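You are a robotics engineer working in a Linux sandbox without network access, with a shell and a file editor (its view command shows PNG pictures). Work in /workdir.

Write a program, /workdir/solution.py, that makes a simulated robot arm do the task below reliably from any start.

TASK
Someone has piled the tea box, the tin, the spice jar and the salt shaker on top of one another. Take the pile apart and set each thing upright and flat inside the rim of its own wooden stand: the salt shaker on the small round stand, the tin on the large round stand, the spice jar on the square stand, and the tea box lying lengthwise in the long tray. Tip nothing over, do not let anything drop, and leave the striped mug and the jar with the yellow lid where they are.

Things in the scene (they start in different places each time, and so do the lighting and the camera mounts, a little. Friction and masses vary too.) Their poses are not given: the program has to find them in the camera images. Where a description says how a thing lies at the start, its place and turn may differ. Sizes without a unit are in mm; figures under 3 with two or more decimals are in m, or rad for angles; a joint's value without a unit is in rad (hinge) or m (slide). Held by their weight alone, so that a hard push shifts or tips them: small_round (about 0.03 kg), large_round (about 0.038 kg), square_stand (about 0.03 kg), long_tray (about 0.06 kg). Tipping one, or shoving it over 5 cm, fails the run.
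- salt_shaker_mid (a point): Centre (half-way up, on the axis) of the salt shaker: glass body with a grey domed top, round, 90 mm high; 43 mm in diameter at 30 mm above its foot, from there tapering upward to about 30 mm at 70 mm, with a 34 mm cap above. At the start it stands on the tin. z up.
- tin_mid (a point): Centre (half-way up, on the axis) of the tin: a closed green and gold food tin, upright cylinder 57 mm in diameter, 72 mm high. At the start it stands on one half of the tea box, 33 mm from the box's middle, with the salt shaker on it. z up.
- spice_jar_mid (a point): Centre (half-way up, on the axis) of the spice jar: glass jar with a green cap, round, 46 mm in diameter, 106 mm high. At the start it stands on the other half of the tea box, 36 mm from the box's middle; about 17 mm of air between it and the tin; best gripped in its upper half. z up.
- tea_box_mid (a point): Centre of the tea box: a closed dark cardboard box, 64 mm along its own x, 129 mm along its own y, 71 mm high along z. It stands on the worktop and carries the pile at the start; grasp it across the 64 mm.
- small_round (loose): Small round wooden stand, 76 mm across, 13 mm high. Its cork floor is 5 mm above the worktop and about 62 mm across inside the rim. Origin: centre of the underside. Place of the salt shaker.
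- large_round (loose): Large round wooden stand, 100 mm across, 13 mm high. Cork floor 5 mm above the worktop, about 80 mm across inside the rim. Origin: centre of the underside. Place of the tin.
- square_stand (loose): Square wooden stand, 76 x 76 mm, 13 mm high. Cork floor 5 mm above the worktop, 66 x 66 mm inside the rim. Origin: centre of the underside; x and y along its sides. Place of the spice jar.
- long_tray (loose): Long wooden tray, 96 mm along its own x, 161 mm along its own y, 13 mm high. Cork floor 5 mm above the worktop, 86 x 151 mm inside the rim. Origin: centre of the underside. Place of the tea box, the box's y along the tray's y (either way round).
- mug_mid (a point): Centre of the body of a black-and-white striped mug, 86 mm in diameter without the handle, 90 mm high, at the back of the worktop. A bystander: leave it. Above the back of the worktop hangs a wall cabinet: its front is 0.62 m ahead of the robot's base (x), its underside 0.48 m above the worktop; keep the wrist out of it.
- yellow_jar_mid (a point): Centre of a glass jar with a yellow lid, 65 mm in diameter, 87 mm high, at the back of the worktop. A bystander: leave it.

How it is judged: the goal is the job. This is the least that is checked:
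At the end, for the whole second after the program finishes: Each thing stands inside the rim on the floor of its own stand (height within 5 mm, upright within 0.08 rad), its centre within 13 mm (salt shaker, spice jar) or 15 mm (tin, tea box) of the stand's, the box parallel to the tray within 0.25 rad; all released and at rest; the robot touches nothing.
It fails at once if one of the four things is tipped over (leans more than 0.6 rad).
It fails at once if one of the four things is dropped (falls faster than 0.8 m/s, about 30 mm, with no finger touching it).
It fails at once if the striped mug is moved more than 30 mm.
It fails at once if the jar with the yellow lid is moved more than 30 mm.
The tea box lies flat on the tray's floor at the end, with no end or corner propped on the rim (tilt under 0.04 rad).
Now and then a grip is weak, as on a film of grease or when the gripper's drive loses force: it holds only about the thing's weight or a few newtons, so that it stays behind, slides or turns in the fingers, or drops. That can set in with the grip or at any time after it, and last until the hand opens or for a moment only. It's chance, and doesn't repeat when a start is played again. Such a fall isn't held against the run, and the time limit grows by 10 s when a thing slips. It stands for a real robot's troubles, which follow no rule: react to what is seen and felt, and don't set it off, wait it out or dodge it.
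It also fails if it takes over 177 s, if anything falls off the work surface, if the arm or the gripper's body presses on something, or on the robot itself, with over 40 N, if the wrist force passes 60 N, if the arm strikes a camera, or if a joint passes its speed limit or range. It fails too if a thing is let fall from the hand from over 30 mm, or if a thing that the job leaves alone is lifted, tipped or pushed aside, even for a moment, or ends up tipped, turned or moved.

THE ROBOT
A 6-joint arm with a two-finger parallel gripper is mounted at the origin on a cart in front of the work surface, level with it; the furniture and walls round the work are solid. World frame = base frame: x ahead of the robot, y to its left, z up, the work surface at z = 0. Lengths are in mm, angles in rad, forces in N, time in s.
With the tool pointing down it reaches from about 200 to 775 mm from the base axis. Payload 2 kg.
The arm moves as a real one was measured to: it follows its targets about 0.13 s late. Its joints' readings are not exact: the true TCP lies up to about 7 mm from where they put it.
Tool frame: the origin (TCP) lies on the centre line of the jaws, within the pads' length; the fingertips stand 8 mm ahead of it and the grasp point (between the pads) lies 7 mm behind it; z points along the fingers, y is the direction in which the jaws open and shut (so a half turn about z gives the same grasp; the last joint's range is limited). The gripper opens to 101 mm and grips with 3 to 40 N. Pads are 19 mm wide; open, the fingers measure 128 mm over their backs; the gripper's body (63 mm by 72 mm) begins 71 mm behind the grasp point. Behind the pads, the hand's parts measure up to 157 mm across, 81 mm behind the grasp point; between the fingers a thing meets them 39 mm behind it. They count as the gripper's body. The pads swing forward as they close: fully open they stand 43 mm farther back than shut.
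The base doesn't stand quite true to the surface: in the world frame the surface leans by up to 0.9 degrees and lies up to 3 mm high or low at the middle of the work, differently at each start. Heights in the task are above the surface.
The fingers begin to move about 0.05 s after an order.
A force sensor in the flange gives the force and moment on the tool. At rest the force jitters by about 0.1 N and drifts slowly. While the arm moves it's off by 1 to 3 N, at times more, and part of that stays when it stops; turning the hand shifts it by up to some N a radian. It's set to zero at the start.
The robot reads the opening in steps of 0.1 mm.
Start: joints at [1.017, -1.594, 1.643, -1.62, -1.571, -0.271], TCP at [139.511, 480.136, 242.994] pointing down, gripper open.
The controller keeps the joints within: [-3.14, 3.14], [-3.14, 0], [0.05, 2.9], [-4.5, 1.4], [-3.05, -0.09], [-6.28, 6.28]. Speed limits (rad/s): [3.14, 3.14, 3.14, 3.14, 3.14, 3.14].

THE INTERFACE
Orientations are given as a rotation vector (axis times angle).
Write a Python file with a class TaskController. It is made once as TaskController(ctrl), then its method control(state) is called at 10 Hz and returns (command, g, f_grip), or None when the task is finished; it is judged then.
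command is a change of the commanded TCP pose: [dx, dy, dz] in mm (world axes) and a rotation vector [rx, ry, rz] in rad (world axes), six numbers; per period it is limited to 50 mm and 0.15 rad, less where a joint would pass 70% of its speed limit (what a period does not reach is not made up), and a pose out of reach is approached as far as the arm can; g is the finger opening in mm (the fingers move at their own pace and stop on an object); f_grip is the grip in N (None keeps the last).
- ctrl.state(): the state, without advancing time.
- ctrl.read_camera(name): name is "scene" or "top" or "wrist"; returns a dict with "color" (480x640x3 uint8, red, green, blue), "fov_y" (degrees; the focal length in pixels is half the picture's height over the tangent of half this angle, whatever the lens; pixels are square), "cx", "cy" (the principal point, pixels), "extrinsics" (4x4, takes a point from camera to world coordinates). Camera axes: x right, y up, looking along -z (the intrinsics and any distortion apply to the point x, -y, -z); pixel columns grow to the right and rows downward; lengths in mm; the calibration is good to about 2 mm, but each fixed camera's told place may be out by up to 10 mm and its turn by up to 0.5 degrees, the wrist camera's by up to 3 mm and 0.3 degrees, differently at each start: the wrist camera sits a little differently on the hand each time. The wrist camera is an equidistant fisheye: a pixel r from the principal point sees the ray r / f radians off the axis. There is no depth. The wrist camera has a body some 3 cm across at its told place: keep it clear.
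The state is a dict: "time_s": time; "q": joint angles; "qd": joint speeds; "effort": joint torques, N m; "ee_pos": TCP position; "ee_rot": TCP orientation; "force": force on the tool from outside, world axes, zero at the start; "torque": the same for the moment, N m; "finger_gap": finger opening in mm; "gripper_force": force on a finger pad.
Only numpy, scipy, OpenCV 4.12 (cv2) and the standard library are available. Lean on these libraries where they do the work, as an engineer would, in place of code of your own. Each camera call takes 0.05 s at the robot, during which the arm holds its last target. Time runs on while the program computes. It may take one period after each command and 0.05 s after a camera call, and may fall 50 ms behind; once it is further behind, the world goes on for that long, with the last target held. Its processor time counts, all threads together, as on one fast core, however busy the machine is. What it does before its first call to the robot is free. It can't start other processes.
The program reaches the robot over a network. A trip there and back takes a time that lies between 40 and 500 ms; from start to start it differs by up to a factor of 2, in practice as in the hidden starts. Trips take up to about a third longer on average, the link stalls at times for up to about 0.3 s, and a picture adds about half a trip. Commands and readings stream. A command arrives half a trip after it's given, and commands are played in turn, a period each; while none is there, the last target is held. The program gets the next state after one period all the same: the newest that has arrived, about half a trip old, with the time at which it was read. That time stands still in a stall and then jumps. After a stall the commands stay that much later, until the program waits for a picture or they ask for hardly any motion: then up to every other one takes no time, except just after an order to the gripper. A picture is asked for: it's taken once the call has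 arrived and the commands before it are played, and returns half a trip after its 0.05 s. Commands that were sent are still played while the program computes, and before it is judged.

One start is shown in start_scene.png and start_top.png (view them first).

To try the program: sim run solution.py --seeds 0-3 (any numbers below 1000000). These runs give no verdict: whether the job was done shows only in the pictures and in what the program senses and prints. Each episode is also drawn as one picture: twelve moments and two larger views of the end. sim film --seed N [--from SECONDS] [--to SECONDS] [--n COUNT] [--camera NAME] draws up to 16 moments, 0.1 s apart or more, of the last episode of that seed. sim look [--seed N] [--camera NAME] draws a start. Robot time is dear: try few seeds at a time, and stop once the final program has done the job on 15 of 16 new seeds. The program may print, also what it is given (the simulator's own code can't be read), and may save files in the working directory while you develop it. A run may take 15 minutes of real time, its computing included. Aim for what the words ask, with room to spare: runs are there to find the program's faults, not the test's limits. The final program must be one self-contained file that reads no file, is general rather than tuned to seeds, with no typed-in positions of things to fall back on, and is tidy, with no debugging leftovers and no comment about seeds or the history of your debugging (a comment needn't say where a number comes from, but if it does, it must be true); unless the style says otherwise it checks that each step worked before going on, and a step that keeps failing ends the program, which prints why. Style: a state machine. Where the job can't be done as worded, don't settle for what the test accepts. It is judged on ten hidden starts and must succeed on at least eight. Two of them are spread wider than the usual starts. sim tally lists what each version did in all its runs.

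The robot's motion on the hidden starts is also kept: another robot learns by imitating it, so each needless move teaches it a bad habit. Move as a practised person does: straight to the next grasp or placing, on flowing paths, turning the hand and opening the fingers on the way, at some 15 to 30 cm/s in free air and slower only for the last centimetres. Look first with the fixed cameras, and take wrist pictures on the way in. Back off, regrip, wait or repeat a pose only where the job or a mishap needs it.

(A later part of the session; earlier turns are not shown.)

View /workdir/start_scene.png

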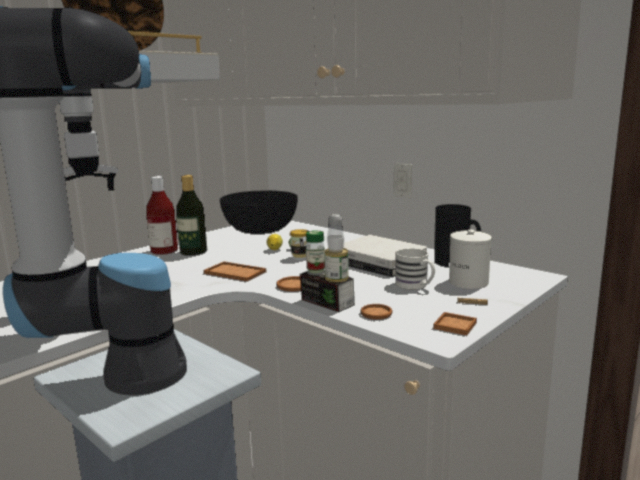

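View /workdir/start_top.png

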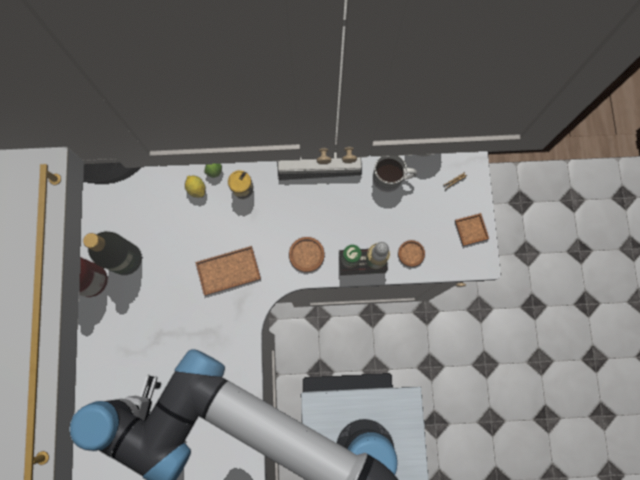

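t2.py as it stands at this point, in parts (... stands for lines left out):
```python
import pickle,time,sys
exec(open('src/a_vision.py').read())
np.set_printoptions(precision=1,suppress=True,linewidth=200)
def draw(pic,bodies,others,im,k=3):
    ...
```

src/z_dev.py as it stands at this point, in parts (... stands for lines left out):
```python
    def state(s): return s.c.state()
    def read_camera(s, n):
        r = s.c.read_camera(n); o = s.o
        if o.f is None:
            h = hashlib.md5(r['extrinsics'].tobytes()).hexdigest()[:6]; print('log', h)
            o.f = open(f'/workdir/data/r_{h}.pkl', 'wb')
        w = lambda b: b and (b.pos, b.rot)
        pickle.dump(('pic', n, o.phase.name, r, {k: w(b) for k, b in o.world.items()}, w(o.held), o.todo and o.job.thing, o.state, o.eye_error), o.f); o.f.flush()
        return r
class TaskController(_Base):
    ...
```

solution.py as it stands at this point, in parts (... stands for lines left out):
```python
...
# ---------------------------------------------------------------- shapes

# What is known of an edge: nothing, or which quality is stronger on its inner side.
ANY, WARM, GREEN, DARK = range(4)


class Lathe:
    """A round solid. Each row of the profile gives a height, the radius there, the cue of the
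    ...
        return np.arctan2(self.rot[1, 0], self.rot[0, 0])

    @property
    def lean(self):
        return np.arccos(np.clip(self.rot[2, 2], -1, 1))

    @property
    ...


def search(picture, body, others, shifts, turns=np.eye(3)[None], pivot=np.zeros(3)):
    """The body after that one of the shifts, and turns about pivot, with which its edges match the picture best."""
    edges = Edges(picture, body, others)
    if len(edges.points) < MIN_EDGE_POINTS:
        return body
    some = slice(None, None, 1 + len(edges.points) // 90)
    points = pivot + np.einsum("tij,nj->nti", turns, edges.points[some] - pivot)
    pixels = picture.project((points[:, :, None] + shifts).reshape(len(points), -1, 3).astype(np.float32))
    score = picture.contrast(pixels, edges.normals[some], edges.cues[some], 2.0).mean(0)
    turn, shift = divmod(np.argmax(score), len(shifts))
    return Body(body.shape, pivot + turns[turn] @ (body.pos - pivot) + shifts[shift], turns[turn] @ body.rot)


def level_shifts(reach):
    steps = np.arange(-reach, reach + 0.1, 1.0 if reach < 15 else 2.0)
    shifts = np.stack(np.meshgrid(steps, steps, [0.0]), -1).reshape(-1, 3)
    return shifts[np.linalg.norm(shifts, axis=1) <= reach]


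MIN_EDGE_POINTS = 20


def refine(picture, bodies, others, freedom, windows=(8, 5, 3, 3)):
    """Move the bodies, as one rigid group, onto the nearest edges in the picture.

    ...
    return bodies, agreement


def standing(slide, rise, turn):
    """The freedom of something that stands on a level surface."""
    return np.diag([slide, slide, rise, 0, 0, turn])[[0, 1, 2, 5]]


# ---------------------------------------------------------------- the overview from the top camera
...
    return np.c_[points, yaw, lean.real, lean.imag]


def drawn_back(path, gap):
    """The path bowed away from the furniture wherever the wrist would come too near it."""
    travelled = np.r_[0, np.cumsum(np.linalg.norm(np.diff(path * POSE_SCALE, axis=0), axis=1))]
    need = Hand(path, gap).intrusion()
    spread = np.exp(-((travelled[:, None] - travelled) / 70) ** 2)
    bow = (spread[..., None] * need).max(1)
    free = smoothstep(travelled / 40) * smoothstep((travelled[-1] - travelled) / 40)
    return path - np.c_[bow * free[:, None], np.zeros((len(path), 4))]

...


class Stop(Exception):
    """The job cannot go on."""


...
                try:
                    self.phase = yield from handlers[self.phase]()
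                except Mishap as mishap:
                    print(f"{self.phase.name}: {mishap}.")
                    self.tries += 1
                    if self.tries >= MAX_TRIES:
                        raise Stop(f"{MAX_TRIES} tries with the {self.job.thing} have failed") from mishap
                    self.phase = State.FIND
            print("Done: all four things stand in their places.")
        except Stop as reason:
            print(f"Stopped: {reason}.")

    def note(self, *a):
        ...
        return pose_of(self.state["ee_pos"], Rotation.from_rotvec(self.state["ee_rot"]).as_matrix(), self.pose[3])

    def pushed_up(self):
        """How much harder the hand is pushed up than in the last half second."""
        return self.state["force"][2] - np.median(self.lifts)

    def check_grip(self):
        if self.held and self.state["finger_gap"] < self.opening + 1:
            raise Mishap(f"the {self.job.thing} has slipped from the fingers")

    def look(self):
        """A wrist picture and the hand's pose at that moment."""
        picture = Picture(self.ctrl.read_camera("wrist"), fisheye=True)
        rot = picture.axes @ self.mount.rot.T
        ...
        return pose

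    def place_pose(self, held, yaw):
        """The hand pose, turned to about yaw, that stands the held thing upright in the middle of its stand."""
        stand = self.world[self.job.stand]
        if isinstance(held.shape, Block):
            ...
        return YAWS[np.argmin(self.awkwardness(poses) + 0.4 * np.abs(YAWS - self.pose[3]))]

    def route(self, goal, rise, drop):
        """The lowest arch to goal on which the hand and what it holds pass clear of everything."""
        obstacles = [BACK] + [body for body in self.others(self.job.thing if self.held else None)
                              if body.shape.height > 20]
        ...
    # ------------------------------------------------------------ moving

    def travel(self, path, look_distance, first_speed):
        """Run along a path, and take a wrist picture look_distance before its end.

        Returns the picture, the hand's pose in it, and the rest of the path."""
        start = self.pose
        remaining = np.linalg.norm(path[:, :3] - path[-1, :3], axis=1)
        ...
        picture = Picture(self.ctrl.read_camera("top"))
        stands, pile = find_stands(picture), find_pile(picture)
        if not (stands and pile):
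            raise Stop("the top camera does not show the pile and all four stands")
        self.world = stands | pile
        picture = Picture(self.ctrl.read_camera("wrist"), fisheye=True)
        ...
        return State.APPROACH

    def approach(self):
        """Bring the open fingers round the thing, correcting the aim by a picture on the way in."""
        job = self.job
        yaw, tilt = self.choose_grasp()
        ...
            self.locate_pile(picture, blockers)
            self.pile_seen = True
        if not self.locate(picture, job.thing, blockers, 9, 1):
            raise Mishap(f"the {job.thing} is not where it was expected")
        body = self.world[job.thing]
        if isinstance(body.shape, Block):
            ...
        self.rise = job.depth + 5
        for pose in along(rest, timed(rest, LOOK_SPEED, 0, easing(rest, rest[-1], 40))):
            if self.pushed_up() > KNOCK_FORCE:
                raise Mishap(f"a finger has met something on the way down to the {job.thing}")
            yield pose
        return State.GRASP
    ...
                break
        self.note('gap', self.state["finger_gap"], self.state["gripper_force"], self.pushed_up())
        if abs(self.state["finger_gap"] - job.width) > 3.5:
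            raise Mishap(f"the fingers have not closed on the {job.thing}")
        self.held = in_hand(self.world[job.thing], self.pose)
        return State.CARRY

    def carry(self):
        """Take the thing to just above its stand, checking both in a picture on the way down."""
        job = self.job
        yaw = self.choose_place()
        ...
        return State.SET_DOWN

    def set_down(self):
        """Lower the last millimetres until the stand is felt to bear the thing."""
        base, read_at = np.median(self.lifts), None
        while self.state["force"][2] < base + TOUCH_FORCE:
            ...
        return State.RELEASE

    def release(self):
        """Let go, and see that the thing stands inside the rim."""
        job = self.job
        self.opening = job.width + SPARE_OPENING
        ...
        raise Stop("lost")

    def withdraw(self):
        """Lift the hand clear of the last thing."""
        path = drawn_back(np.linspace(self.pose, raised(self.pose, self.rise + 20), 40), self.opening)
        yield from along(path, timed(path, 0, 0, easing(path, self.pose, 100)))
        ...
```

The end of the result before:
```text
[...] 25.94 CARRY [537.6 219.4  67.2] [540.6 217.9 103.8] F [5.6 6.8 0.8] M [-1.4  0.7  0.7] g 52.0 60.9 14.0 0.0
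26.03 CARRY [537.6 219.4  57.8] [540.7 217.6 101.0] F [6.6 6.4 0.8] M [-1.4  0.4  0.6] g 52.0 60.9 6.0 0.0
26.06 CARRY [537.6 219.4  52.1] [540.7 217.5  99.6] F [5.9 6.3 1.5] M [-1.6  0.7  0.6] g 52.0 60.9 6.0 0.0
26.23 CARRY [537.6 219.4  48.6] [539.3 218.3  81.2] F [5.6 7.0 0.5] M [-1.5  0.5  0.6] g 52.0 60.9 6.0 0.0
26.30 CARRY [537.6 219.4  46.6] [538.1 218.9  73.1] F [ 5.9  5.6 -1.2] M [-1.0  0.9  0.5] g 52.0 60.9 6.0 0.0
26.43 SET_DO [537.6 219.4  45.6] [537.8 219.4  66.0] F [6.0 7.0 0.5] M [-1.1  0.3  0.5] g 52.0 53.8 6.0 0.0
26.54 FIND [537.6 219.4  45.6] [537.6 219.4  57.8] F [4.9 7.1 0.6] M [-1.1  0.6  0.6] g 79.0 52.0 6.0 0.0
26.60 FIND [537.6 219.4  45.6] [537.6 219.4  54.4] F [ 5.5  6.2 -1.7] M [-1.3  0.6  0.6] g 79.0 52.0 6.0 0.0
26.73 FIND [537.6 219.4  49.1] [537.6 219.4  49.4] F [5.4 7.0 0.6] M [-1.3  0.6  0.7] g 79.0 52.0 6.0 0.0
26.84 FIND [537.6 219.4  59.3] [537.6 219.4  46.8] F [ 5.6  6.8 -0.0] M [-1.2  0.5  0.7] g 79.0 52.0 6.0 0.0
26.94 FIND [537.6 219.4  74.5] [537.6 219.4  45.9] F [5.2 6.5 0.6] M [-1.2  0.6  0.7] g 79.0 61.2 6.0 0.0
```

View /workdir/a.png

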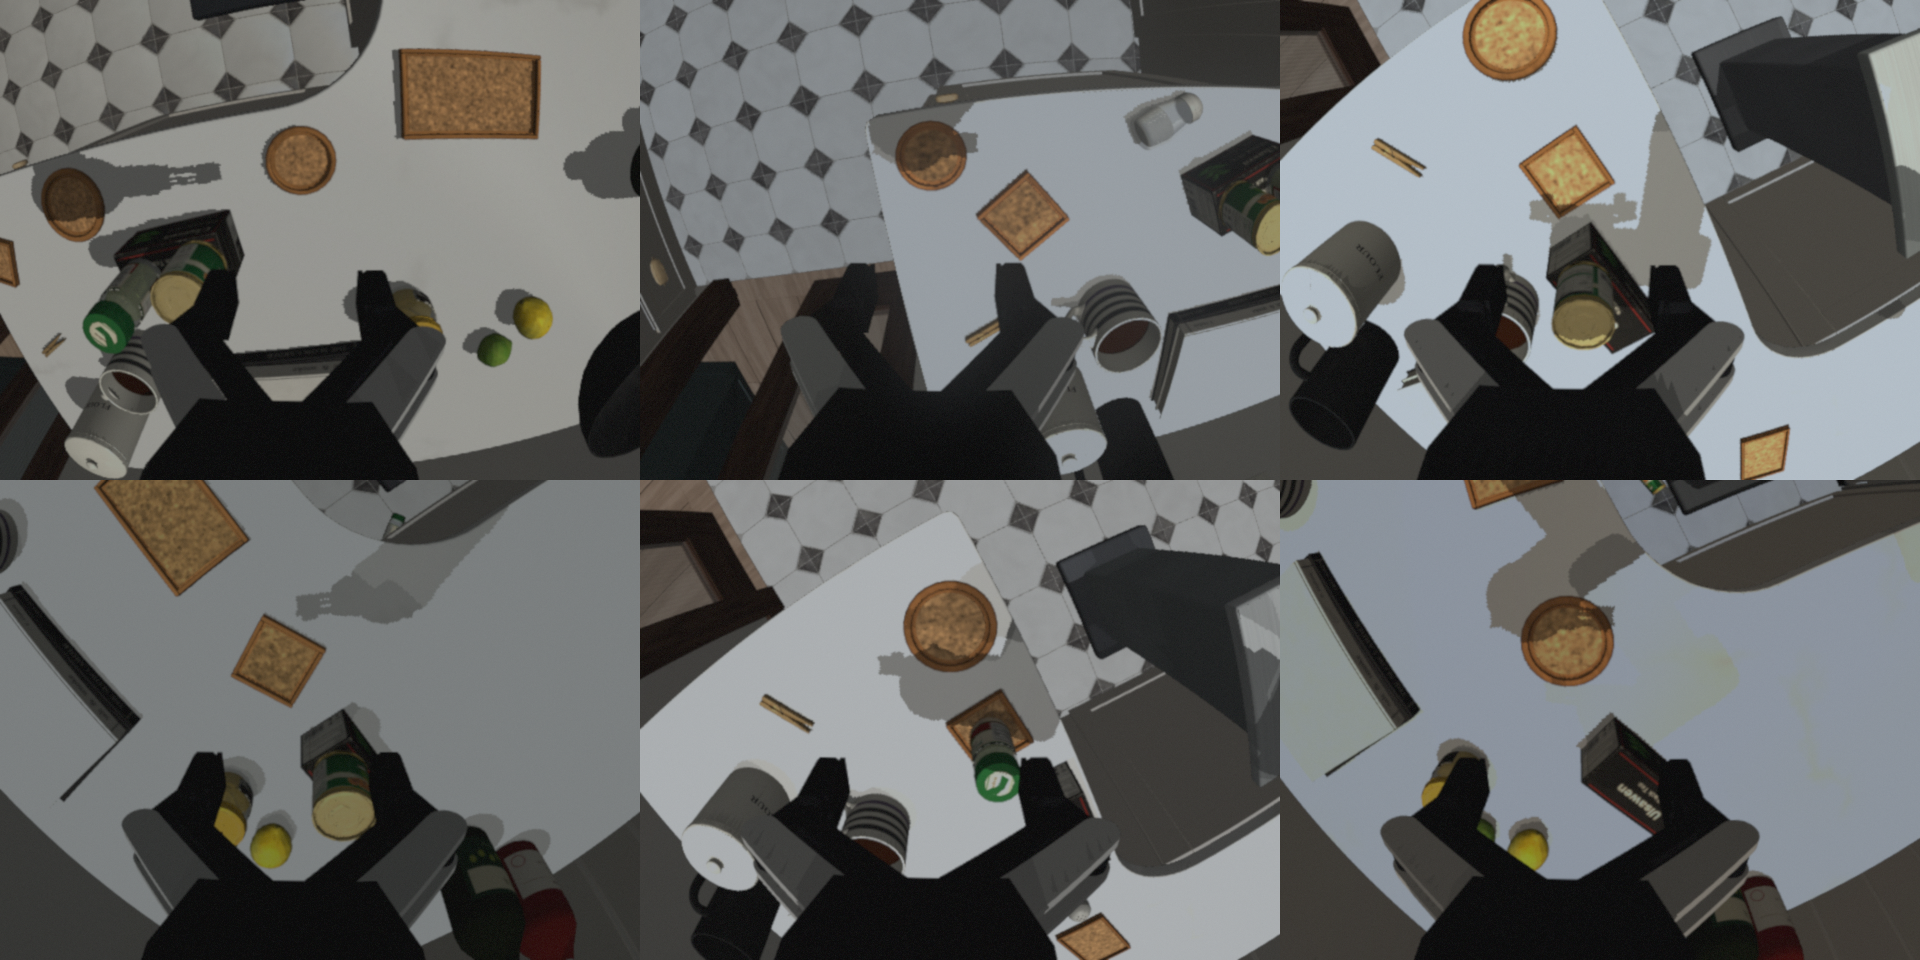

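```bash
cd /workdir; python3 - <<'E'
s=open('src/a_vision.py').read()
s=s.replace('''    """The body after that one of the shifts, and turns about pivot, with which its edges match the picture best."""''','''    """The body after that one of the shifts, and turns about pivot, with which its edges match best, and how well."""''')
s=s.replace("        return body\n    some","        return body, 0.0\n    some")
s=s.replace("turns[turn] @ body.rot)\n","turns[turn] @ body.rot), score.max()\n")
s=s.replace("\n\nMIN_EDGE_POINTS = 20\n","").replace("ANY, WARM, GREEN, DARK = range(4)\n","ANY, WARM, GREEN, DARK = range(4)\nMIN_EDGE_POINTS = 20\n")
s=s.replace('''def level_shifts(reach):
    steps = np.arange(-reach, reach + 0.1, 1.0 if reach < 15 else 2.0)
''','''def level_shifts(reach):
    steps = np.linspace(-reach, reach, 2 * min(reach, 14) + 1)
''')
s=s.replace('''def standing(slide, rise, turn):
    """The freedom of something that stands on a level surface."""
    return np.diag([slide, slide, rise, 0, 0, turn])[[0, 1, 2, 5]]
''','''def standing(shape, rise, lean=0.0):
    """The freedom of something that stands at a height known to within rise."""
    return np.diag([3, 3, rise, lean, lean, 0.1 * isinstance(shape, Block)])


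def scan(picture, shape, spots, others):
    """The best match for an upright shape within a few centimetres of any of the spots, and its agreement."""
    yaws = np.radians(np.arange(0, 180, 9)) if isinstance(shape, Block) else [0.0]
    tall = [other for other in others if isinstance(other, Body) and other.tall]
    matches = []
    for spot in spots:
        for yaw in yaws:
            body, score = search(picture, Body(shape, spot, turned(yaw)), others, level_shifts(36))
            if all(other.distance(body.middle) > 15 for other in tall):
                matches.append((score, body))
    best = None, 0.0
    for _, body in sorted(matches, key=lambda match: -match[0])[:6]:
        (body,), agreement = refine(picture, [body], others, standing(shape, 4, 0.04))
        in_view = len(Edges(picture, body, others).points) / len(shape.outline(body.local(picture.eye)))
        agreement *= min(1.0, in_view / 0.7)
        if agreement > best[1]:
            best = body, agreement
    return best
''')
s=s.replace('''    @property
    def lean(self):''','''    @property
    def tall(self):
        return self.shape.height > 20

    @property
    def lean(self):''')
open('src/a_vision.py','w').write(s)
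s=open('src/c_motion.py').read()
s=s.replace('''def drawn_back(path, gap):
    """The path bowed away from the furniture wherever the wrist would come too near it."""''','''def drawn_back(path, gap, first, last):
    """The path bowed away from the furniture where the wrist would come too near, but for its first and last mm."""''')
s=s.replace("smoothstep(travelled / 40) * smoothstep((travelled[-1] - travelled) / 40)","smoothstep((travelled - first) / 40) * smoothstep((travelled[-1] - travelled - last) / 40)")
open('src/c_motion.py','w').write(s)
E
cat > src/d_task.py <<'E'


# ---------------------------------------------------------------- the job

@dataclass(frozen=True)
class Job:
    thing: str
    stand: str
    width: float  # between the pads
    depth: float  # of the fingertips below the top of the thing
    play: float  # between thing and rim


JOBS = (Job("salt shaker", "small round stand", 35.0, 36.0, 9.5),
        Job("spice jar", "square stand", 46.0, 40.0, 10.0),
        Job("tin", "large round stand", 57.0, 36.0, 11.5),
        Job("tea box", "long tray", 64.0, 33.0, 11.0))

STAND_FLOOR = 5.0
SPARE_OPENING, SQUEEZE = 22.0, 5.0  # beyond a thing's width when open, and short of it when gripping
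CARRY_GRIP, LANDING_GRIP = 14.0, 6.0  # the light grip lets a thing slide up rather than be pressed down hard
TOUCH_FORCE, KNOCK_FORCE = 3.0, 12.0
CLEARANCE = 18.0
SAG = 22.0  # room under a carried thing, beyond the clearance, in case it slides in the fingers
LOOK_SPEED = 110.0
SEEN, SURE = 0.5, 0.62  # share of a shape's edges that must agree with a picture, near its place and elsewhere
MAX_TRIES = 5

# The camera hangs on the robot's side or the right side of the hand, away from the tall bottles.
YAWS = np.radians(np.arange(170, 291, 10))
TILTS = np.radians([0, 5, 10, 15, 20])

# The back of the worktop, under the cabinet, up to the height of the mug: paths keep out of it.
BACK = Body(Block((400, 2000, 90)), (815, 0, 0))


class State(Enum):
    SURVEY = auto()
    APPROACH = auto()
    GRASP = auto()
    CARRY = auto()
    SET_DOWN = auto()
    RELEASE = auto()
    RECOVER = auto()
    SEARCH = auto()
    WITHDRAW = auto()
    DONE = auto()


class Mishap(Exception):
    """A step did not work, and the thing must be taken again."""


class Stop(Exception):
    """The job cannot go on."""


class TaskController:
    def __init__(self, ctrl):
        self.ctrl = ctrl
        self.steps = self.run()
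        self.phase = State.SURVEY
        self.state = None
        self.vertical_forces = deque(maxlen=5)

        self.pose, self.stride = np.zeros(6), np.zeros(6)  # the commanded pose and its last change
        self.opening, self.grip = 100.0, CARRY_GRIP
        self.rise = 0.0  # how far the hand must go straight up to be clear of the thing between its fingers

        self.mount = None  # the wrist camera in the tool frame, as told
        self.mount_error = np.zeros(3)
        self.world = {}  # things and stands by name
        self.pile_seen = False  # by the wrist camera
        self.held = None  # the thing in the hand, in the tool frame
        self.missing = False  # whether the place of the thing in work is unknown
        self.landing = 0.0  # TCP height at which the held thing should touch its stand

        self.todo = list(JOBS)
        self.tries = 0

    def control(self, state):
        self.state = state
        target = next(self.steps, None)
        if target is None:
            return None
        self.vertical_forces.append(state["force"][2])
        turn = Rotation.from_matrix(orientation(target) @ orientation(self.pose).T).as_rotvec()
        self.stride, self.pose = target - self.pose, target
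        return np.r_[self.stride[:3], turn], self.opening, self.grip

    def run(self):
        """The state machine: a state's handler yields a hand pose for each period and returns the next state."""
        handlers = {State.SURVEY: self.survey, State.APPROACH: self.approach, State.GRASP: self.grasp,
                    State.CARRY: self.carry, State.SET_DOWN: self.set_down, State.RELEASE: self.release,
                    State.RECOVER: self.recover, State.SEARCH: self.search_worktop, State.WITHDRAW: self.withdraw}
        try:
            while self.phase is not State.DONE:
                try:
                    self.phase = yield from handlers[self.phase]()
                except Mishap as mishap:
                    print(f"{self.phase.name}: {mishap}.")
                    self.tries += 1
                    if self.tries >= MAX_TRIES:
                        raise Stop(f"{MAX_TRIES} tries with the {self.job.thing} have failed") from mishap
                    self.phase = State.RECOVER
            print("Done: all four things are in their stands.")
        except Stop as reason:
            print(f"Stopped: {reason}.")

    @property
    def job(self):
        return self.todo[0]

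    def others(self, *names):
        return [body for name, body in self.world.items() if name not in names]

    # ------------------------------------------------------------ states

    def survey(self):
        """Find everything from above, moving the arm out of the view if something is missing."""
        self.pose = self.measured()
        self.calibrate_wrist_camera()
        for attempt in range(3):
            if attempt:
                yield from self.move(np.linspace(self.pose, self.pose + (-60, -30, 0, 0, 0, 0), 20))
            picture = Picture(self.ctrl.read_camera("top"))
            stands, pile = find_stands(picture), find_pile(picture)
            if stands and pile:
                self.world = stands | pile
                return State.APPROACH
        raise Stop("the top camera does not show the pile and all four stands")

    def approach(self):
        """Bring the open fingers round the thing, correcting the aim by a picture on the way in."""
        job = self.job
        yaw, tilt = self.choose_grasp()
        self.note('grasp', job.thing, np.degrees([yaw, tilt]))
        look_distance = job.depth + (35 if self.pile_seen else 50)
        path = self.route(self.grasp_pose(yaw, tilt), self.rise, look_distance)
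        picture, pose, rest = yield from self.travel(path, look_distance, 100)
        self.rise = 0.0
        blockers = [Hand(pose, self.opening)]
        if not self.pile_seen:
            self.locate_pile(picture, blockers)
        if not self.locate(picture, job.thing, blockers, 26 if self.tries else 9, 1):
            self.missing = True
            raise Mishap(f"the {job.thing} is not where it was expected")
        body = self.world[job.thing]
        if isinstance(body.shape, Block):
            yaw += wrap(body.yaw - np.pi / 2 - yaw, np.pi)
        rest = bent(rest, self.grasp_pose(yaw, tilt), job.depth)
        self.rise = job.depth + 5
        for pose in along(rest, timed(rest, LOOK_SPEED, 0, easing(rest, rest[-1], 40))):
            if self.pushed_up() > KNOCK_FORCE:
                raise Mishap(f"a finger has met something on the way down to the {job.thing}")
            yield pose
        return State.GRASP

    def grasp(self):
        """Close the fingers, and check that they stop at the thing's width and grip it."""
        job = self.job
        self.opening, self.grip = job.width - SQUEEZE, CARRY_GRIP
        closed_at = self.state["time_s"]
        while self.state["gripper_force"] < 0.5 * CARRY_GRIP and self.state["time_s"] < closed_at + 1.2:
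            yield self.pose
        self.note('gap', self.state["finger_gap"], self.state["gripper_force"], self.pushed_up())
        if abs(self.state["finger_gap"] - job.width) > 3.5:
            raise Mishap(f"the fingers have not closed on the {job.thing}")
        if self.state["gripper_force"] < 0.5 * CARRY_GRIP:
            raise Mishap(f"the grip on the {job.thing} is weak")
        self.held = in_hand(self.world[job.thing], self.pose)
        return State.CARRY

    def carry(self):
        """Take the thing to just above its stand, checking both in a picture on the way down."""
        job = self.job
        yaw = self.choose_place()
        path = self.route(self.place_pose(yaw), job.depth, 60)
        picture, pose, rest = yield from self.travel(path, 65, 70)
        self.check_grip()
        self.check_hold(picture, pose)
        blockers = [Hand(pose, job.width), in_world(self.held, pose)]
        if not any(self.locate(picture, job.stand, blockers, reach, 4) for reach in (24, 45)):
            raise Stop(f"the {job.stand} is not to be seen under the {job.thing}")
        goal = self.place_pose(yaw)
        self.landing = goal[2]
        rest = bent(rest, raised(goal, 4), 20)
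        for pose in along(rest, timed(rest, LOOK_SPEED, 12, easing(rest, rest[-1], 18))):
            self.check_grip()
            if self.pushed_up() > 2 * TOUCH_FORCE:
                break
            if pose[2] < self.landing + 14:
                self.grip = LANDING_GRIP
            yield pose
        return State.SET_DOWN

    def set_down(self):
        """Lower the last millimetres until the stand is felt to bear the thing."""
        unloaded, read_at, touches = np.median(self.vertical_forces), None, 0
        self.grip = LANDING_GRIP
        while self.pose[2] > self.landing - 7:
            self.check_grip()
            step = 0.0
            if self.state["time_s"] != read_at:  # in a stall of the link, hold still
                read_at = self.state["time_s"]
                touches = touches + 1 if self.state["force"][2] > unloaded + TOUCH_FORCE else 0
                if touches >= (1 if self.state["ee_pos"][2] < self.landing + 5 else 3):
                    break
                if not touches:
                    step = 0.5 if abs(self.pose[2] - self.landing + 0.5) < 1.5 else 1.0
            yield raised(self.pose, -step)
        self.note('touch', self.state["ee_pos"][2] - self.landing, self.pose[2] - self.landing, self.state["force"][2] - unloaded)
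        return State.RELEASE

    def release(self):
        """Let go, and see that the thing stands inside the rim."""
        job = self.job
        self.put_on_stand(in_world(self.held, self.measured()))
        self.opening, self.rise = job.width + SPARE_OPENING, job.depth + 5
        relieved = raised(self.pose, np.clip(self.state["ee_pos"][2] - self.pose[2], 0, 3))
        yield relieved
        yield relieved
        picture, pose = self.look()
        hand = Hand(pose, self.opening)
        self.locate(picture, job.stand, [hand], 5, 1)
        if not self.locate(picture, job.thing, [hand], 13, 1, needed=0.8 * SEEN):
            raise Mishap(f"the {job.thing} is not seen standing on the {job.stand}")
        thing, stand = self.world[job.thing], self.world[job.stand]
        offset = np.linalg.norm((thing.pos - stand.pos)[:2])
        if isinstance(thing.shape, Block):
            offset += abs(wrap(thing.yaw - stand.yaw, np.pi)) * thing.shape.half[1]
        if offset > job.play:
            raise Mishap(f"the {job.thing} is not inside the rim")
        print(f"The {job.thing} stands on the {job.stand}, {offset:.0f} mm off its middle.")
        self.todo.pop(0)
        self.tries = 0
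        return State.APPROACH if self.todo else State.WITHDRAW

    def recover(self):
        """After a mishap: open the hand, come to rest, and judge where the thing is likely to be."""
        job = self.job
        self.opening = job.width + SPARE_OPENING
        if self.held:
            lost = in_world(self.held, self.measured())
            self.note('lost at', lost.pos)
            self.held, self.rise = None, 0.0
            if np.linalg.norm((lost.pos - self.world[job.stand].pos)[:2]) < 30:
                self.put_on_stand(lost)
                self.rise = job.depth
            elif np.linalg.norm((lost.pos - self.world[job.thing].pos)[:2]) > 45:
                self.world[job.thing], self.missing = lost, True
        coasting = self.stride * (1, 1, self.stride[2] > 0, 1, 1, 1)
        for share in (0.6, 0.25):
            yield self.pose + share * coasting
        return State.SEARCH if self.missing else State.APPROACH

    def search_worktop(self):
        """Look for the thing from high above the place where it was lost."""
        job = self.job
        centre = self.world.pop(job.thing).pos
        level = np.median([self.world[each.stand].pos[2] for each in JOBS]) + STAND_FLOOR / 2
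        spots = [np.r_[centre[:2] + (x, y), level] for x in range(-100, 101, 50) for y in range(-100, 101, 50)]
        spots = [spot for spot in spots if BACK.distance(spot + 10 * UP) > 0]
        for yaw in (YAWS[3], YAWS[-3]):
            view = np.r_[centre[:2], 230, yaw, 0, 0]
            view[:2] -= Hand(view, self.opening).intrusion()
            yield from self.move(self.route(view, self.rise, 0))
            self.rise = 0.0
            picture, pose = self.look()
            body, agreement = scan(picture, SHAPES[job.thing], spots, self.others() + [Hand(pose, self.opening)])
            self.note('scan', body and body.pos, body and np.degrees(body.lean), agreement)
            if agreement >= SURE:
                self.world[job.thing], self.missing = body, False
                return State.APPROACH
        raise Stop(f"the {job.thing} does not stand anywhere near where it was lost; it may have toppled")

    def withdraw(self):
        """Lift the hand clear of the last thing."""
        path = np.linspace(self.pose, raised(self.pose, self.rise + 10), 40)
        yield from self.move(drawn_back(path, self.opening, self.rise, -40))
        return State.DONE

    # ------------------------------------------------------------ sensing

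    def measured(self):
        return pose_of(self.state["ee_pos"], Rotation.from_rotvec(self.state["ee_rot"]).as_matrix(), self.pose[3])

    def pushed_up(self):
        """How much harder the hand is pushed up than in the last half second."""
        return self.state["force"][2] - np.median(self.vertical_forces)

    def check_grip(self):
        if self.held and self.state["finger_gap"] < self.opening + 1:
            raise Mishap(f"the {self.job.thing} has slipped from the fingers")

    def calibrate_wrist_camera(self):
        """See from the fingertips how far the camera sits from its told place."""
        picture = Picture(self.ctrl.read_camera("wrist"), fisheye=True)
        self.mount = in_hand(Body(None, picture.eye, picture.axes), self.pose)
        rot, told = orientation(self.pose), pads(self.pose, self.state["finger_gap"])
        freedom = np.c_[rot.T * [[3], [3], [1]], np.zeros((3, 3))]
        seen, agreement = refine(picture, told, [], freedom, windows=(14, 10, 6, 3))
        if agreement > 0.6 * SEEN:
            self.mount_error = np.clip((told[0].pos - seen[0].pos) @ rot, -4, 4)
        self.note('eye', self.mount_error, agreement)

    def look(self):
        """A wrist picture and the hand's pose at that moment."""
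        picture = Picture(self.ctrl.read_camera("wrist"), fisheye=True)
        rot = picture.axes @ self.mount.rot.T
        pose = pose_of(picture.eye - rot @ self.mount.pos, rot, self.pose[3])
        picture.eye = picture.eye + rot @ self.mount_error
        return picture, pose

    def locate(self, picture, name, blockers, reach, rise, needed=SEEN):
        """Look for a standing body within reach of its believed place, and correct that if it is seen."""
        others = [body for body in self.others(name, self.held and self.job.thing) if body.tall] + blockers
        body = self.world[name]
        slack = np.arange(-3, 4) * 0.06 if self.tries and isinstance(body.shape, Block) and body.tall else [0.0]
        body, _ = search(picture, body, others, level_shifts(reach), np.array([turned(a) for a in slack]), body.pos)
        (body,), agreement = refine(picture, [body], others, standing(body.shape, rise))
        self.note('locate', name, body.pos, 'moved', body.pos - self.world[name].pos, np.degrees(body.yaw), agreement)
        if agreement >= needed:
            self.world[name] = body
        return agreement >= needed

    def locate_pile(self, picture, blockers):
        """Correct the overview by the pile's plainest parts; its error is much the same for all in it."""
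        for name, reach, rise, followers in (("spice jar", 34, 8, list(self.world)), ("tin", 14, 1, ["salt shaker"]),
                                             ("tea box", 10, 0.5, [])):
            before = self.world[name].pos
            self.locate(picture, name, blockers, reach, rise)
            for other in followers:
                if other != name:
                    self.world[other] = self.world[other].shifted(self.world[name].pos - before)
        self.pile_seen = True

    def check_hold(self, picture, pose):
        """See whether the held thing has slid or turned in the fingers, and if so take that into account."""
        hand, rot = [Hand(pose, self.job.width)], orientation(pose)
        expected = in_world(self.held, pose)
        between_pads = pose[:3] + rot[:, 2] * (fingertip(self.job.width) - PAD_LENGTH / 2)
        shifts = np.array([x * rot[:, 0] - z * UP for x in range(-6, 7, 2) for z in range(-2, 31, 2)])
        turns = Rotation.from_rotvec(np.outer(np.radians(np.arange(-27, 28, 4.5)), rot[:, 1])).as_matrix()
        freedom = np.array([np.r_[2 * rot[:, 0], 0, 0, 0], np.r_[rot[:, 1], 0, 0, 0], np.r_[2 * UP, 0, 0, 0],
                            np.r_[0, 0, 0, 0.03 * rot[:, 1]]])
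        slipped, _ = search(picture, expected, hand, shifts, turns, between_pads)
        (slipped,), if_slipped = refine(picture, [slipped], hand, freedom, windows=(4, 3))
        _, if_not = refine(picture, [expected], hand, freedom * [[1], [1], [0.5], [0.3]], windows=(5, 3))
        far = np.linalg.norm(slipped.pos - expected.pos) > 4.5 or slipped.lean > 0.1
        self.note('held same', if_not, 'moved', in_hand(slipped, pose).middle - self.held.middle, np.degrees(slipped.lean), if_slipped)
        if far and if_slipped > max(if_not + 0.12, SEEN):
            print(f"The {self.job.thing} has shifted in the fingers; allowing for it.")
            self.held = in_hand(slipped, pose)

    def put_on_stand(self, body):
        """Believe that the thing, let go as body, now stands upright on the floor of its stand."""
        floor = self.world[self.job.stand].pos[2] + STAND_FLOOR
        self.world[self.job.thing], self.held = Body(body.shape, np.r_[body.pos[:2], floor], turned(body.yaw)), None

    # ------------------------------------------------------------ planning

    def grasp_pose(self, yaw, tilt):
        """The hand pose for gripping the thing, the hand being tilted about the line between its pads."""
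        body = self.world[self.job.thing]
        pose = np.r_[0, 0, 0, yaw, tilt * heading(yaw)[:2]]
        between_pads = body.pos + (body.shape.height - self.job.depth + PAD_LENGTH / 2) * body.rot[:, 2]
        pose[:3] = between_pads - orientation(pose)[:, 2] * (fingertip(self.job.width) - PAD_LENGTH / 2)
        return pose

    def place_pose(self, yaw):
        """The hand pose, turned to about yaw, that stands the held thing upright in the middle of its stand."""
        held, stand = self.held, self.world[self.job.stand]
        if isinstance(held.shape, Block):
            yaw += wrap(stand.yaw - np.pi / 2 - yaw, np.pi)
        tilt = np.arctan2(-held.rot[0, 2], -held.rot[2, 2])
        pose = np.r_[0, 0, 0, yaw, tilt * heading(yaw)[:2]]
        foot = held.middle * (1, 0, 1) - held.rot[:, 2] * (1, 0, 1) * held.shape.height / 2
        pose[:3] = stand.pos + STAND_FLOOR * UP - orientation(pose) @ foot
        return pose

    def awkwardness(self, poses):
        """A cost for each of the poses: how near the neighbours come there, and the furniture above it."""
        opening = self.job.width + SPARE_OPENING
        near = Hand(poses, opening).clearance(self.others(self.job.thing))
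        intrusion = Hand(raised(poses, 60), opening).intrusion().sum(-1)
        return 0.15 * np.maximum(CLEARANCE - near, 0) + 0.08 * intrusion

    def choose_grasp(self):
        """Yaw and tilt of the hand that have room at the thing and at its stand, for the least turning."""
        body = self.world[self.job.thing]
        if isinstance(body.shape, Block):
            return YAWS[-4] + wrap(body.yaw - np.pi / 2 - YAWS[-4], np.pi), 0.0
        options = [(yaw, tilt) for yaw in YAWS for tilt in TILTS]
        poses = np.array([self.grasp_pose(*option) for option in options])
        yaws, tilts = np.array(options).T
        cost = self.awkwardness(poses) + 0.4 * np.abs(yaws - self.pose[3]) + 2 * tilts
        poses[:, :3] += self.world[self.job.stand].pos + STAND_FLOOR * UP - body.pos
        return options[np.argmin(cost + 0.5 * self.awkwardness(poses))]

    def choose_place(self):
        if isinstance(self.held.shape, Block):
            return YAWS[-3]
        poses = np.array([self.place_pose(yaw) for yaw in YAWS])
        return YAWS[np.argmin(self.awkwardness(poses) + 0.4 * np.abs(YAWS - self.pose[3]))]

    def route(self, goal, rise, drop):
        """The lowest arch to goal on which the hand and what it holds pass clear of everything."""
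        obstacles = [BACK] + [body for body in self.others(self.held and self.job.thing) if body.tall]
        opening = self.job.width + (0 if self.held else SPARE_OPENING)
        least_lack, best = np.inf, None
        for height in min(self.pose[2] + rise, goal[2] + drop) + np.arange(0, 200, 15):
            path = arch(self.pose, goal, rise, drop, height, rigid=bool(self.held))
            poses = path[::4]
            from_start, to_goal = (np.linalg.norm(poses[:, :2] - end[:2], axis=1) for end in (self.pose, goal))
            room = Hand(poses, opening).clearance(obstacles)
            if self.held:
                foot = self.held.shape.footprint() @ self.held.rot.T + self.held.pos
                points = poses[:, None, :3] + foot @ np.swapaxes(orientation(poses), 1, 2)
                points[..., 2] -= np.minimum(SAG, 0.6 * from_start)[:, None]
                room = np.min([room] + [body.distance(points).min(1) for body in obstacles], axis=0)
            # near its ends a path can have no more room than the ends themselves have
            wanted = np.minimum(min(room[0], 5) + 0.3 * from_start, min(room[-1], 5) + 0.3 * to_goal) - 3
            lack = (np.minimum(wanted, CLEARANCE) - room).max()
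            if lack < least_lack - 1:
                least_lack, best = lack, path
            if lack <= 0:
                break
        straight = self.job.depth - 5
        self.note('route', least_lack, best[:, 2].max(), Hand(drawn_back(best, opening, min(rise, straight), min(drop, straight)), opening).intrusion().max(0))
        return drawn_back(best, opening, min(rise, straight), min(drop, straight))

    # ------------------------------------------------------------ moving

    def move(self, path):
        yield from along(path, timed(path, 0, 0, easing(path, self.pose, 100)))

    def travel(self, path, look_distance, first_speed):
        """Run along a path, and take a wrist picture look_distance before its end.

        Returns the picture, the hand's pose in it, and the rest of the path."""
        start = self.pose
        far = np.flatnonzero(np.linalg.norm(path[:, :3] - path[-1, :3], axis=1) > look_distance)
        view = max(far, default=0) + 1
        lead, rest = path[:view + 1], path[view:]
        for pose in along(lead, timed(lead, 0, LOOK_SPEED, easing(lead, start, first_speed))):
            self.check_grip()
            if not self.held and np.linalg.norm(pose[:3] - start[:3]) >= self.rise:
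                self.opening = self.job.width + SPARE_OPENING
            yield pose
        picture, pose = self.look()
        # the hand moves on while the picture is worked out
        onward = timed(rest, 0.7 * LOOK_SPEED, 0, 0.7 * LOOK_SPEED)[0]
        yield along(rest, onward)
        return picture, pose, along(rest, np.linspace(onward, len(rest) - 1, 60))
E
cat > build.sh <<'E'
cat src/0_head.py src/a_vision.py src/b_survey.py src/c_motion.py src/d_task.py > full.py
grep -v 'self\.note(' full.py > solution.py
cat full.py src/z_dev.py > dev.py
E
sed -i "s/o.eye_error/o.mount_error/" src/z_dev.py
python3 - <<'E'
s=open('/workdir/src/z_dev.py').read()
s=s.replace("""        if o.f is None:
            h = hashlib.md5(r['extrinsics'].tobytes()).hexdigest()[:6]; print('log', h)""","""        if o.f is None:
            h = hashlib.md5(r['color'].tobytes()).hexdigest()[:6]; print('log', h)""")
s=s.replace("{k: w(b) for k, b in o.world.items()}","{k: w(b) for k, b in o.world.items()}")
open('/workdir/src/z_dev.py','w').write(s)
E
sh build.sh; python3 - <<'E'
# offline check of place_pose against the grasp geometry
import sys;sys.path.insert(0,'/workdir')
from solution import *
c=TaskController(None);c.world={'salt shaker':Body(SHAPES['salt shaker'],(500,0,143)),'small round stand':Body(SHAPES['small round stand'],(480,200,0))}
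p=c.grasp_pose(3.5,.3);c.held=in_hand(c.world['salt shaker'],p);q=c.place_pose(4.2);b=in_world(c.held,q);print(p,q,b.pos,b.lean)
E
sim run dev.py --seeds 9-12 | grep -v route
```

```text
[ 5.03029429e+02  1.13478057e+00  2.01542154e+02  3.50000000e+00
 -2.80937006e-01 -1.05234968e-01] [ 4.81585989e+02  2.02819540e+02  6.35421537e+01  4.20000000e+00
 -1.47078246e-01 -2.61472732e-01] [480. 200.   5.] 1.4901161193847656e-08
seed 9: ran (32.77 s)
  peaks (forces smoothed over 0.04 s; joint_speed as a share of its limit): {'wrist_N': 17.38, 'joint_speed': 0.43}
  printed:
    log 4b444d
    0.0 eye [-1.7 -1.3  0.3] 0.5
    0.0 grasp salt shaker [170.   0.]
    2.5 locate spice jar [396.8 348.   71.1] moved [-11.2  -6.    0.1] 0.0 0.92
    2.5 locate tin [416.8 414.6  71.1] moved [ 2.2 -0.   0. ] 0.0 0.84
    2.5 locate tea box [406.  380.5   0. ] moved [-0.1 -2.2 -0. ] -15.96 1.0
    2.5 locate salt shaker [417.4 417.8 143.1] moved [0.6 3.1 0. ] 0.0 0.78
    3.7 gap 34.54 12.46 4.34
    6.7 held same 0.93 moved [-1.9  0.   0.2] 2.94 0.89
    6.7 locate small round stand [500.  -96.1  -0.5] moved [ 2.5  1.1 -0.6] 90.0 0.96
    7.8 touch 1.87 -0.5 16.35
    8.0 locate small round stand [500.5 -96.3  -0.1] moved [ 0.5 -0.2  0.4] 90.0 0.99
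    8.0 locate salt shaker [501.7 -96.5   5.1] moved [ 1.3 -0.3  0.6] 0.01 0.69
    The salt shaker stands on the small round stand, 1 mm off its middle.
    8.0 grasp spice jar [220.   0.]
    10.8 locate spice jar [399.  350.2  71. ] moved [ 2.2  2.2 -0. ] 0.0 0.81
    11.8 gap 45.94 13.97 4.0
    13.4 held same 0.73 moved [ 2.5  0.  -1.8] 0.96 0.83
    13.4 locate square stand [565.2 270.8  -0.1] moved [ 2.7  1.8 -0.2] 90.9 1.0
    14.7 touch 0.02 -1.5 6.75
    14.9 locate square stand [565.1 272.4   0.2] moved [-0.2  1.6  0.3] 90.93 0.98
    14.9 locate spice jar [565.3 270.3   5.4] moved [-0.1 -0.5  0.5] 0.0 0.66
    The spice jar stands on the square stand, 2 mm off its middle.
    14.9 grasp tin [220.   0.]
    16.7 locate tin [416.3 416.6  70.8] moved [-0.5  2.  -0.3] 0.0 0.77
    17.7 gap 56.89 15.1 3.77
    21.1 held same 0.78 moved [ 0.6 -0.  -0.7] 1.06 0.81
    21.1 locate large round stand [ 501.  -233.5    0.6] moved [2.3 1.2 0.5] 180.0 1.0
    22.2 touch 1.71 -0.5 10.58
    22.4 locate large round stand [ 501.5 -233.1    1.2] moved [0.5 0.4 0.6] 180.0 0.97
    22.4 locate tin [ 501.2 -234.1    7. ] moved [-0.1 -0.5  1.4] 0.0 0.72
    The tin stands on the large round stand, 1 mm off its middle.
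    22.4 grasp tea box [254.   0.]
    25.7 locate tea box [406.1 382.1   0.9] moved [0.1 1.6 0.8] -15.73 0.88
    26.9 gap 63.84 17.85 1.84
    29.0 held same 0.56 moved [1.4 0.3 0.4] 0.77 0.66
    29.0 locate long tray [543.8  62.3   2.1] moved [1.4 0.5 2.1] 167.73 0.96
    30.5 touch -0.81 -2.0 5.85
    30.7 locate long tray [544.6  63.7   2.3] moved [0.9 1.4 0.1] 167.52 0.89
    30.7 locate tea box [543.3  61.6   7.1] moved [-0.5 -0.7 -0. ] -12.08 0.6
    The tea box stands on the long tray, 3 mm off its middle.
    Done: all four things are in their stands.
    cpu [ 63.8  64.8  71.2  91.5 109.3 130.5]
seed 10: ran (35.53 s)
  peaks (forces smoothed over 0.04 s; joint_speed as a share of its limit): {'wrist_N': 17.5, 'joint_speed': 0.38}
  printed:
    log 23cd1e
    0.0 eye [0.6 1.7 0.7] 0.67
    0.0 grasp salt shaker [170.   5.]
    3.0 locate spice jar [533.3 355.8  73.3] moved [-0.7 -6.2  2.3] 0.0 0.96
    3.0 locate tin [542.9 425.8  73.3] moved [2.4 1.3 0. ] 0.0 0.84
    3.0 locate tea box [538.4 390.6   2.3] moved [ 1.3 -1.1  0. ] -6.6 1.0
    3.0 locate salt shaker [546.7 419.6 145.4] moved [ 3.8 -6.1  0.1] 0.0 0.91
    4.2 gap 35.57 14.13 11.05
    6.2 held same 0.83 moved [-0.2 -0.5 -0.8] 0.64 0.84
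    6.2 locate small round stand [500.2 257.5   0.2] moved [ 3.4 -1.4 -2. ] 90.0 0.99
    7.4 touch 0.87 -1.0 8.27
    7.6 locate small round stand [500.4 257.1   0.4] moved [ 0.2 -0.4  0.2] 90.0 0.97
    7.6 locate salt shaker [501.5 256.6   6. ] moved [ 1.3 -0.9  0.7] 0.0 0.7
    The salt shaker stands on the small round stand, 1 mm off its middle.
    7.6 grasp spice jar [230.   0.]
    9.8 locate spice jar [536.2 358.   73.3] moved [2.9 2.2 0.1] 0.0 0.89
    10.9 gap 45.94 13.73 2.94
    13.5 held same 0.82 moved [ 0.6 -0.4 -1. ] 0.33 0.79
    13.5 locate square stand [559.6 -86.7   0.5] moved [ 4.5 -2.2 -1.7] 172.85 1.0
    15.2 touch -1.45 -4.0 5.96
    15.4 locate square stand [559.5 -86.    0.5] moved [-0.   0.7 -0. ] 172.86 1.0
    15.4 locate spice jar [560.2 -87.3   5.2] moved [ 0.5 -0.6 -0.3] 0.0 0.79
    The spice jar stands on the square stand, 2 mm off its middle.
    15.4 grasp tin [230.   5.]
    18.5 locate tin [544.7 427.5  74.4] moved [1.8 1.8 1.1] 0.0 0.77
    19.5 gap 56.89 14.73 4.04
    22.8 held same 0.69 moved [ 1.6 -0.1 -2.7] 0.07 0.75
    22.8 locate large round stand [ 495.2 -239.9   -1.7] moved [ 3.4 -1.3 -4. ] 90.0 1.0
    24.1 touch 0.77 -1.0 8.85
    24.3 locate large round stand [ 495.2 -239.9   -1.6] moved [-0.   0.   0.2] 90.0 0.98
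    24.3 locate tin [ 495.1 -240.9    5.7] moved [-0.3 -1.   2.4] 0.0 0.75
    The tin stands on the large round stand, 1 mm off its middle.
    24.3 grasp tea box [263.4   0. ]
    27.8 locate tea box [538.  392.3   3. ] moved [-0.4  1.7  0.7] -6.14 0.85
    29.0 gap 63.73 18.1 0.81
    31.4 held same 0.63 moved [0.2 0.  0.5] 0.26 0.68
    31.4 locate long tray [495.3  77.8   1.5] moved [ 3.3 -0.3 -0.7] 176.25 1.0
    33.0 touch -1.3 -4.0 5.62
    33.2 locate long tray [495.3  77.9   1.5] moved [-0.   0.1 -0. ] 176.12 0.96
    33.2 locate tea box [495.6  77.6   6. ] moved [ 0.3 -0.2 -0.6] -3.82 0.68
    The tea box stands on the long tray, 0 mm off its middle.
    Done: all four things are in their stands.
    cpu [ 63.1  63.9  68.2  68.3  98.  143.2]
seed 11: ran (34.73 s)
  peaks (forces smoothed over 0.04 s; joint_speed as a share of its limit): {'wrist_N': 18.1, 'joint_speed': 0.43}
  printed:
    log 9bc88f
    0.0 eye [ 1.  -1.   0.7] 0.63
    0.0 grasp salt shaker [170.   0.]
    2.6 locate spice jar [388.4 363.1  64.9] moved [18.4  1.1 -6.1] 0.0 0.91
    2.6 locate tin [379.3 432.   64.9] moved [ 1.6  0.8 -0. ] 0.0 0.76
    2.6 locate tea box [386.7 396.4  -6.1] moved [ 3.9 -2.2  0. ] 5.29 0.9
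    2.6 locate salt shaker [382.9 428.1 136.7] moved [ 3.6 -4.  -0.2] 0.0 0.75
    4.0 gap 35.34 12.43 4.46
    7.5 held same 0.8 moved [-0.3 -0.2 -1.3] 4.1 0.78
    7.5 locate small round stand [ 537.8 -164.5   -5.7] moved [-1.7 -2.3  0.4] 116.57 1.0
    8.5 touch 3.34 0.0 11.93
    8.7 locate small round stand [ 538.  -164.9   -5.1] moved [ 0.3 -0.4  0.7] 116.57 0.86
    8.7 locate salt shaker [ 539.1 -164.3   -0.4] moved [1.1 0.2 0.3] 0.0 0.73
    The salt shaker stands on the small round stand, 1 mm off its middle.
    8.7 grasp spice jar [240.   0.]
    12.0 locate spice jar [387.5 368.   64.8] moved [-0.9  4.9 -0. ] 0.0 0.78
    13.2 gap 45.94 14.23 3.92
    16.6 held same 0.77 moved [ 2.9 -0.1 -1.5] 0.23 0.89
    16.6 locate square stand [ 564.  -269.1   -3.7] moved [-2.5 -2.4  2.4] 12.82 0.98
    17.8 touch 2.89 0.0 10.12
    18.0 locate square stand [ 563.7 -267.7   -3.5] moved [-0.3  1.3  0.3] 12.69 0.73
    18.0 locate spice jar [ 564.1 -269.2    2.7] moved [-0.2  0.   1.5] 0.0 0.66
    The spice jar stands on the square stand, 2 mm off its middle.
    18.0 grasp tin [240.   0.]
    21.8 locate tin [377.7 435.5  64.4] moved [-1.6  3.5 -0.4] 0.0 0.72
    22.8 gap 56.89 14.77 4.85
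    24.6 held same 0.8 moved [ 2.  -0.2 -0.5] 0.75 0.82
    24.6 locate large round stand [529.5 263.8  -7.2] moved [-1.4  0.3 -1.1] 90.0 0.98
    25.6 touch 2.83 0.5 8.88
    25.9 locate large round stand [529.2 264.8  -6.3] moved [-0.3  1.   1. ] 90.0 0.89
    25.9 locate tin [529.9 263.   -2.2] moved [ 0.4 -0.9 -0. ] 0.0 0.66
    The tin stands on the large round stand, 2 mm off its middle.
    25.9 grasp tea box [275.3   0. ]
    27.9 locate tea box [380.3 400.3  -6.7] moved [-6.4  3.9 -0.6] 5.21 0.75
    29.0 gap 63.95 15.27 6.18
    31.2 held same 0.45 moved [2.8 0.  1.4] 0.99 0.55
    31.2 locate long tray [499.4  92.4  -5.4] moved [-1.8 -0.8  0.8] 167.47 0.98
    32.4 touch 0.74 -1.0 10.24
    32.6 locate long tray [499.1  93.6  -5.3] moved [-0.3  1.2  0.1] 167.55 0.82
    32.6 locate tea box [499.4  90.3  -0.1] moved [-0.1 -2.   0.3] -12.74 0.55
    The tea box stands on the long tray, 4 mm off its middle.
    Done: all four things are in their stands.
    cpu [ 58.6  65.1  65.9  77.6 102.7 153. ]
seed 12: ran (28.86 s)
  peaks (forces smoothed over 0.04 s; joint_speed as a share of its limit): {'wrist_N': 18.6, 'joint_speed': 0.43}
  printed:
    log 91d4b3
    0.0 eye [-2.7  0.2  0.1] 0.46
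    0.0 grasp salt shaker [170.   0.]
    3.4 locate spice jar [509.7 -47.7  74.3] moved [  1.7 -11.7   3.3] 0.0 0.91
    3.4 locate tin [501.1  21.2  74.3] moved [ 2.2  0.7 -0. ] 0.0 0.82
    3.4 locate tea box [510.  -16.4   3.3] moved [ 5.9 -4.2  0. ] 4.5 0.85
    3.4 locate salt shaker [501.   18.1 146.2] moved [-0.1 -3.1 -0.2] 0.0 0.74
    4.5 gap 34.31 12.31 4.93
    6.1 held same 0.83 moved [-3.6 -0.1  1.4] 3.89 0.87
    6.1 locate small round stand [550.2 121.2   2.1] moved [-0.2  2.9 -1.3] 90.0 1.0
    7.2 touch 1.66 -0.5 8.79
    7.4 locate small round stand [550.1 121.4   2.3] moved [-0.1  0.2  0.3] 90.0 0.99
    7.4 locate salt shaker [552.2 120.6   7.3] moved [ 1.7 -0.7  0.2] 0.0 0.78
    The salt shaker stands on the small round stand, 2 mm off its middle.
    7.4 grasp spice jar [240.   0.]
    9.7 locate spice jar [511.8 -44.6  74.3] moved [ 2.  3. -0.] 0.0 0.82
    10.8 gap 46.06 13.09 5.49
    12.2 held same 0.73 moved [ 0.1  0.1 -1.1] 0.03 0.73
    12.2 locate square stand [ 531.2 -178.     5.5] moved [-0.7  3.   2.2] 77.14 0.98
    13.5 touch -0.2 -1.5 5.59
    13.7 locate square stand [ 531.4 -177.7    5.9] moved [0.2 0.3 0.4] 77.25 0.98
    13.7 locate spice jar [ 531.7 -177.7   10.8] moved [0.4 0.3 0.2] 0.0 0.81
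    The spice jar stands on the square stand, 0 mm off its middle.
    13.7 grasp tin [240.   0.]
    15.6 locate tin [502.4  23.4  74.4] moved [1.3 2.3 0.1] 0.0 0.83
    16.5 gap 57.0 13.1 5.51
    18.8 held same 0.77 moved [0.6 0.1 1.7] 0.12 0.78
    18.8 locate large round stand [ 499.2 -309.5    4.7] moved [-0.   2.2  1.4] 90.0 1.0
    19.6 touch 4.99 2.0 11.41
    19.8 locate large round stand [ 498.9 -309.4    5. ] moved [-0.3  0.1  0.3] 90.0 0.96
    19.8 locate tin [ 499.6 -310.2   10.4] moved [ 0.5 -0.8  0.7] 0.0 0.73
    The tin stands on the large round stand, 1 mm off its middle.
    19.8 grasp tea box [274.5   0. ]
    21.9 locate tea box [508.5 -12.4   4.4] moved [-1.6  4.   1. ] 4.59 0.72
    22.9 gap 64.07 14.12 6.55
    25.3 held same 0.44 moved [-0.4  0.3  0.6] 0.28 0.47
    25.3 locate long tray [476.8 367.7   2.8] moved [-2.1  4.5 -0.6] 167.19 1.0
    26.6 touch -0.3 -1.5 5.94
    26.8 locate long tray [476.6 367.4   2.7] moved [-0.2 -0.3 -0. ] 166.98 0.99
    26.8 locate tea box [475.7 367.1   9.1] moved [-1.1 -0.5  1.3] -13.24 0.66
    The tea box stands on the long tray, 1 mm off its middle.
    Done: all four things are in their stands.
    cpu [ 64.   65.4  67.6  69.8  97.3 162.6]
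seed 9 drawn, picture: /workdir/pics/film_56_9.png
seed 10 drawn, picture: /workdir/pics/film_56_10.png
seed 11 drawn, picture: /workdir/pics/film_56_11.png
seed 12 drawn, picture: /workdir/pics/film_56_12.png
4 run
```

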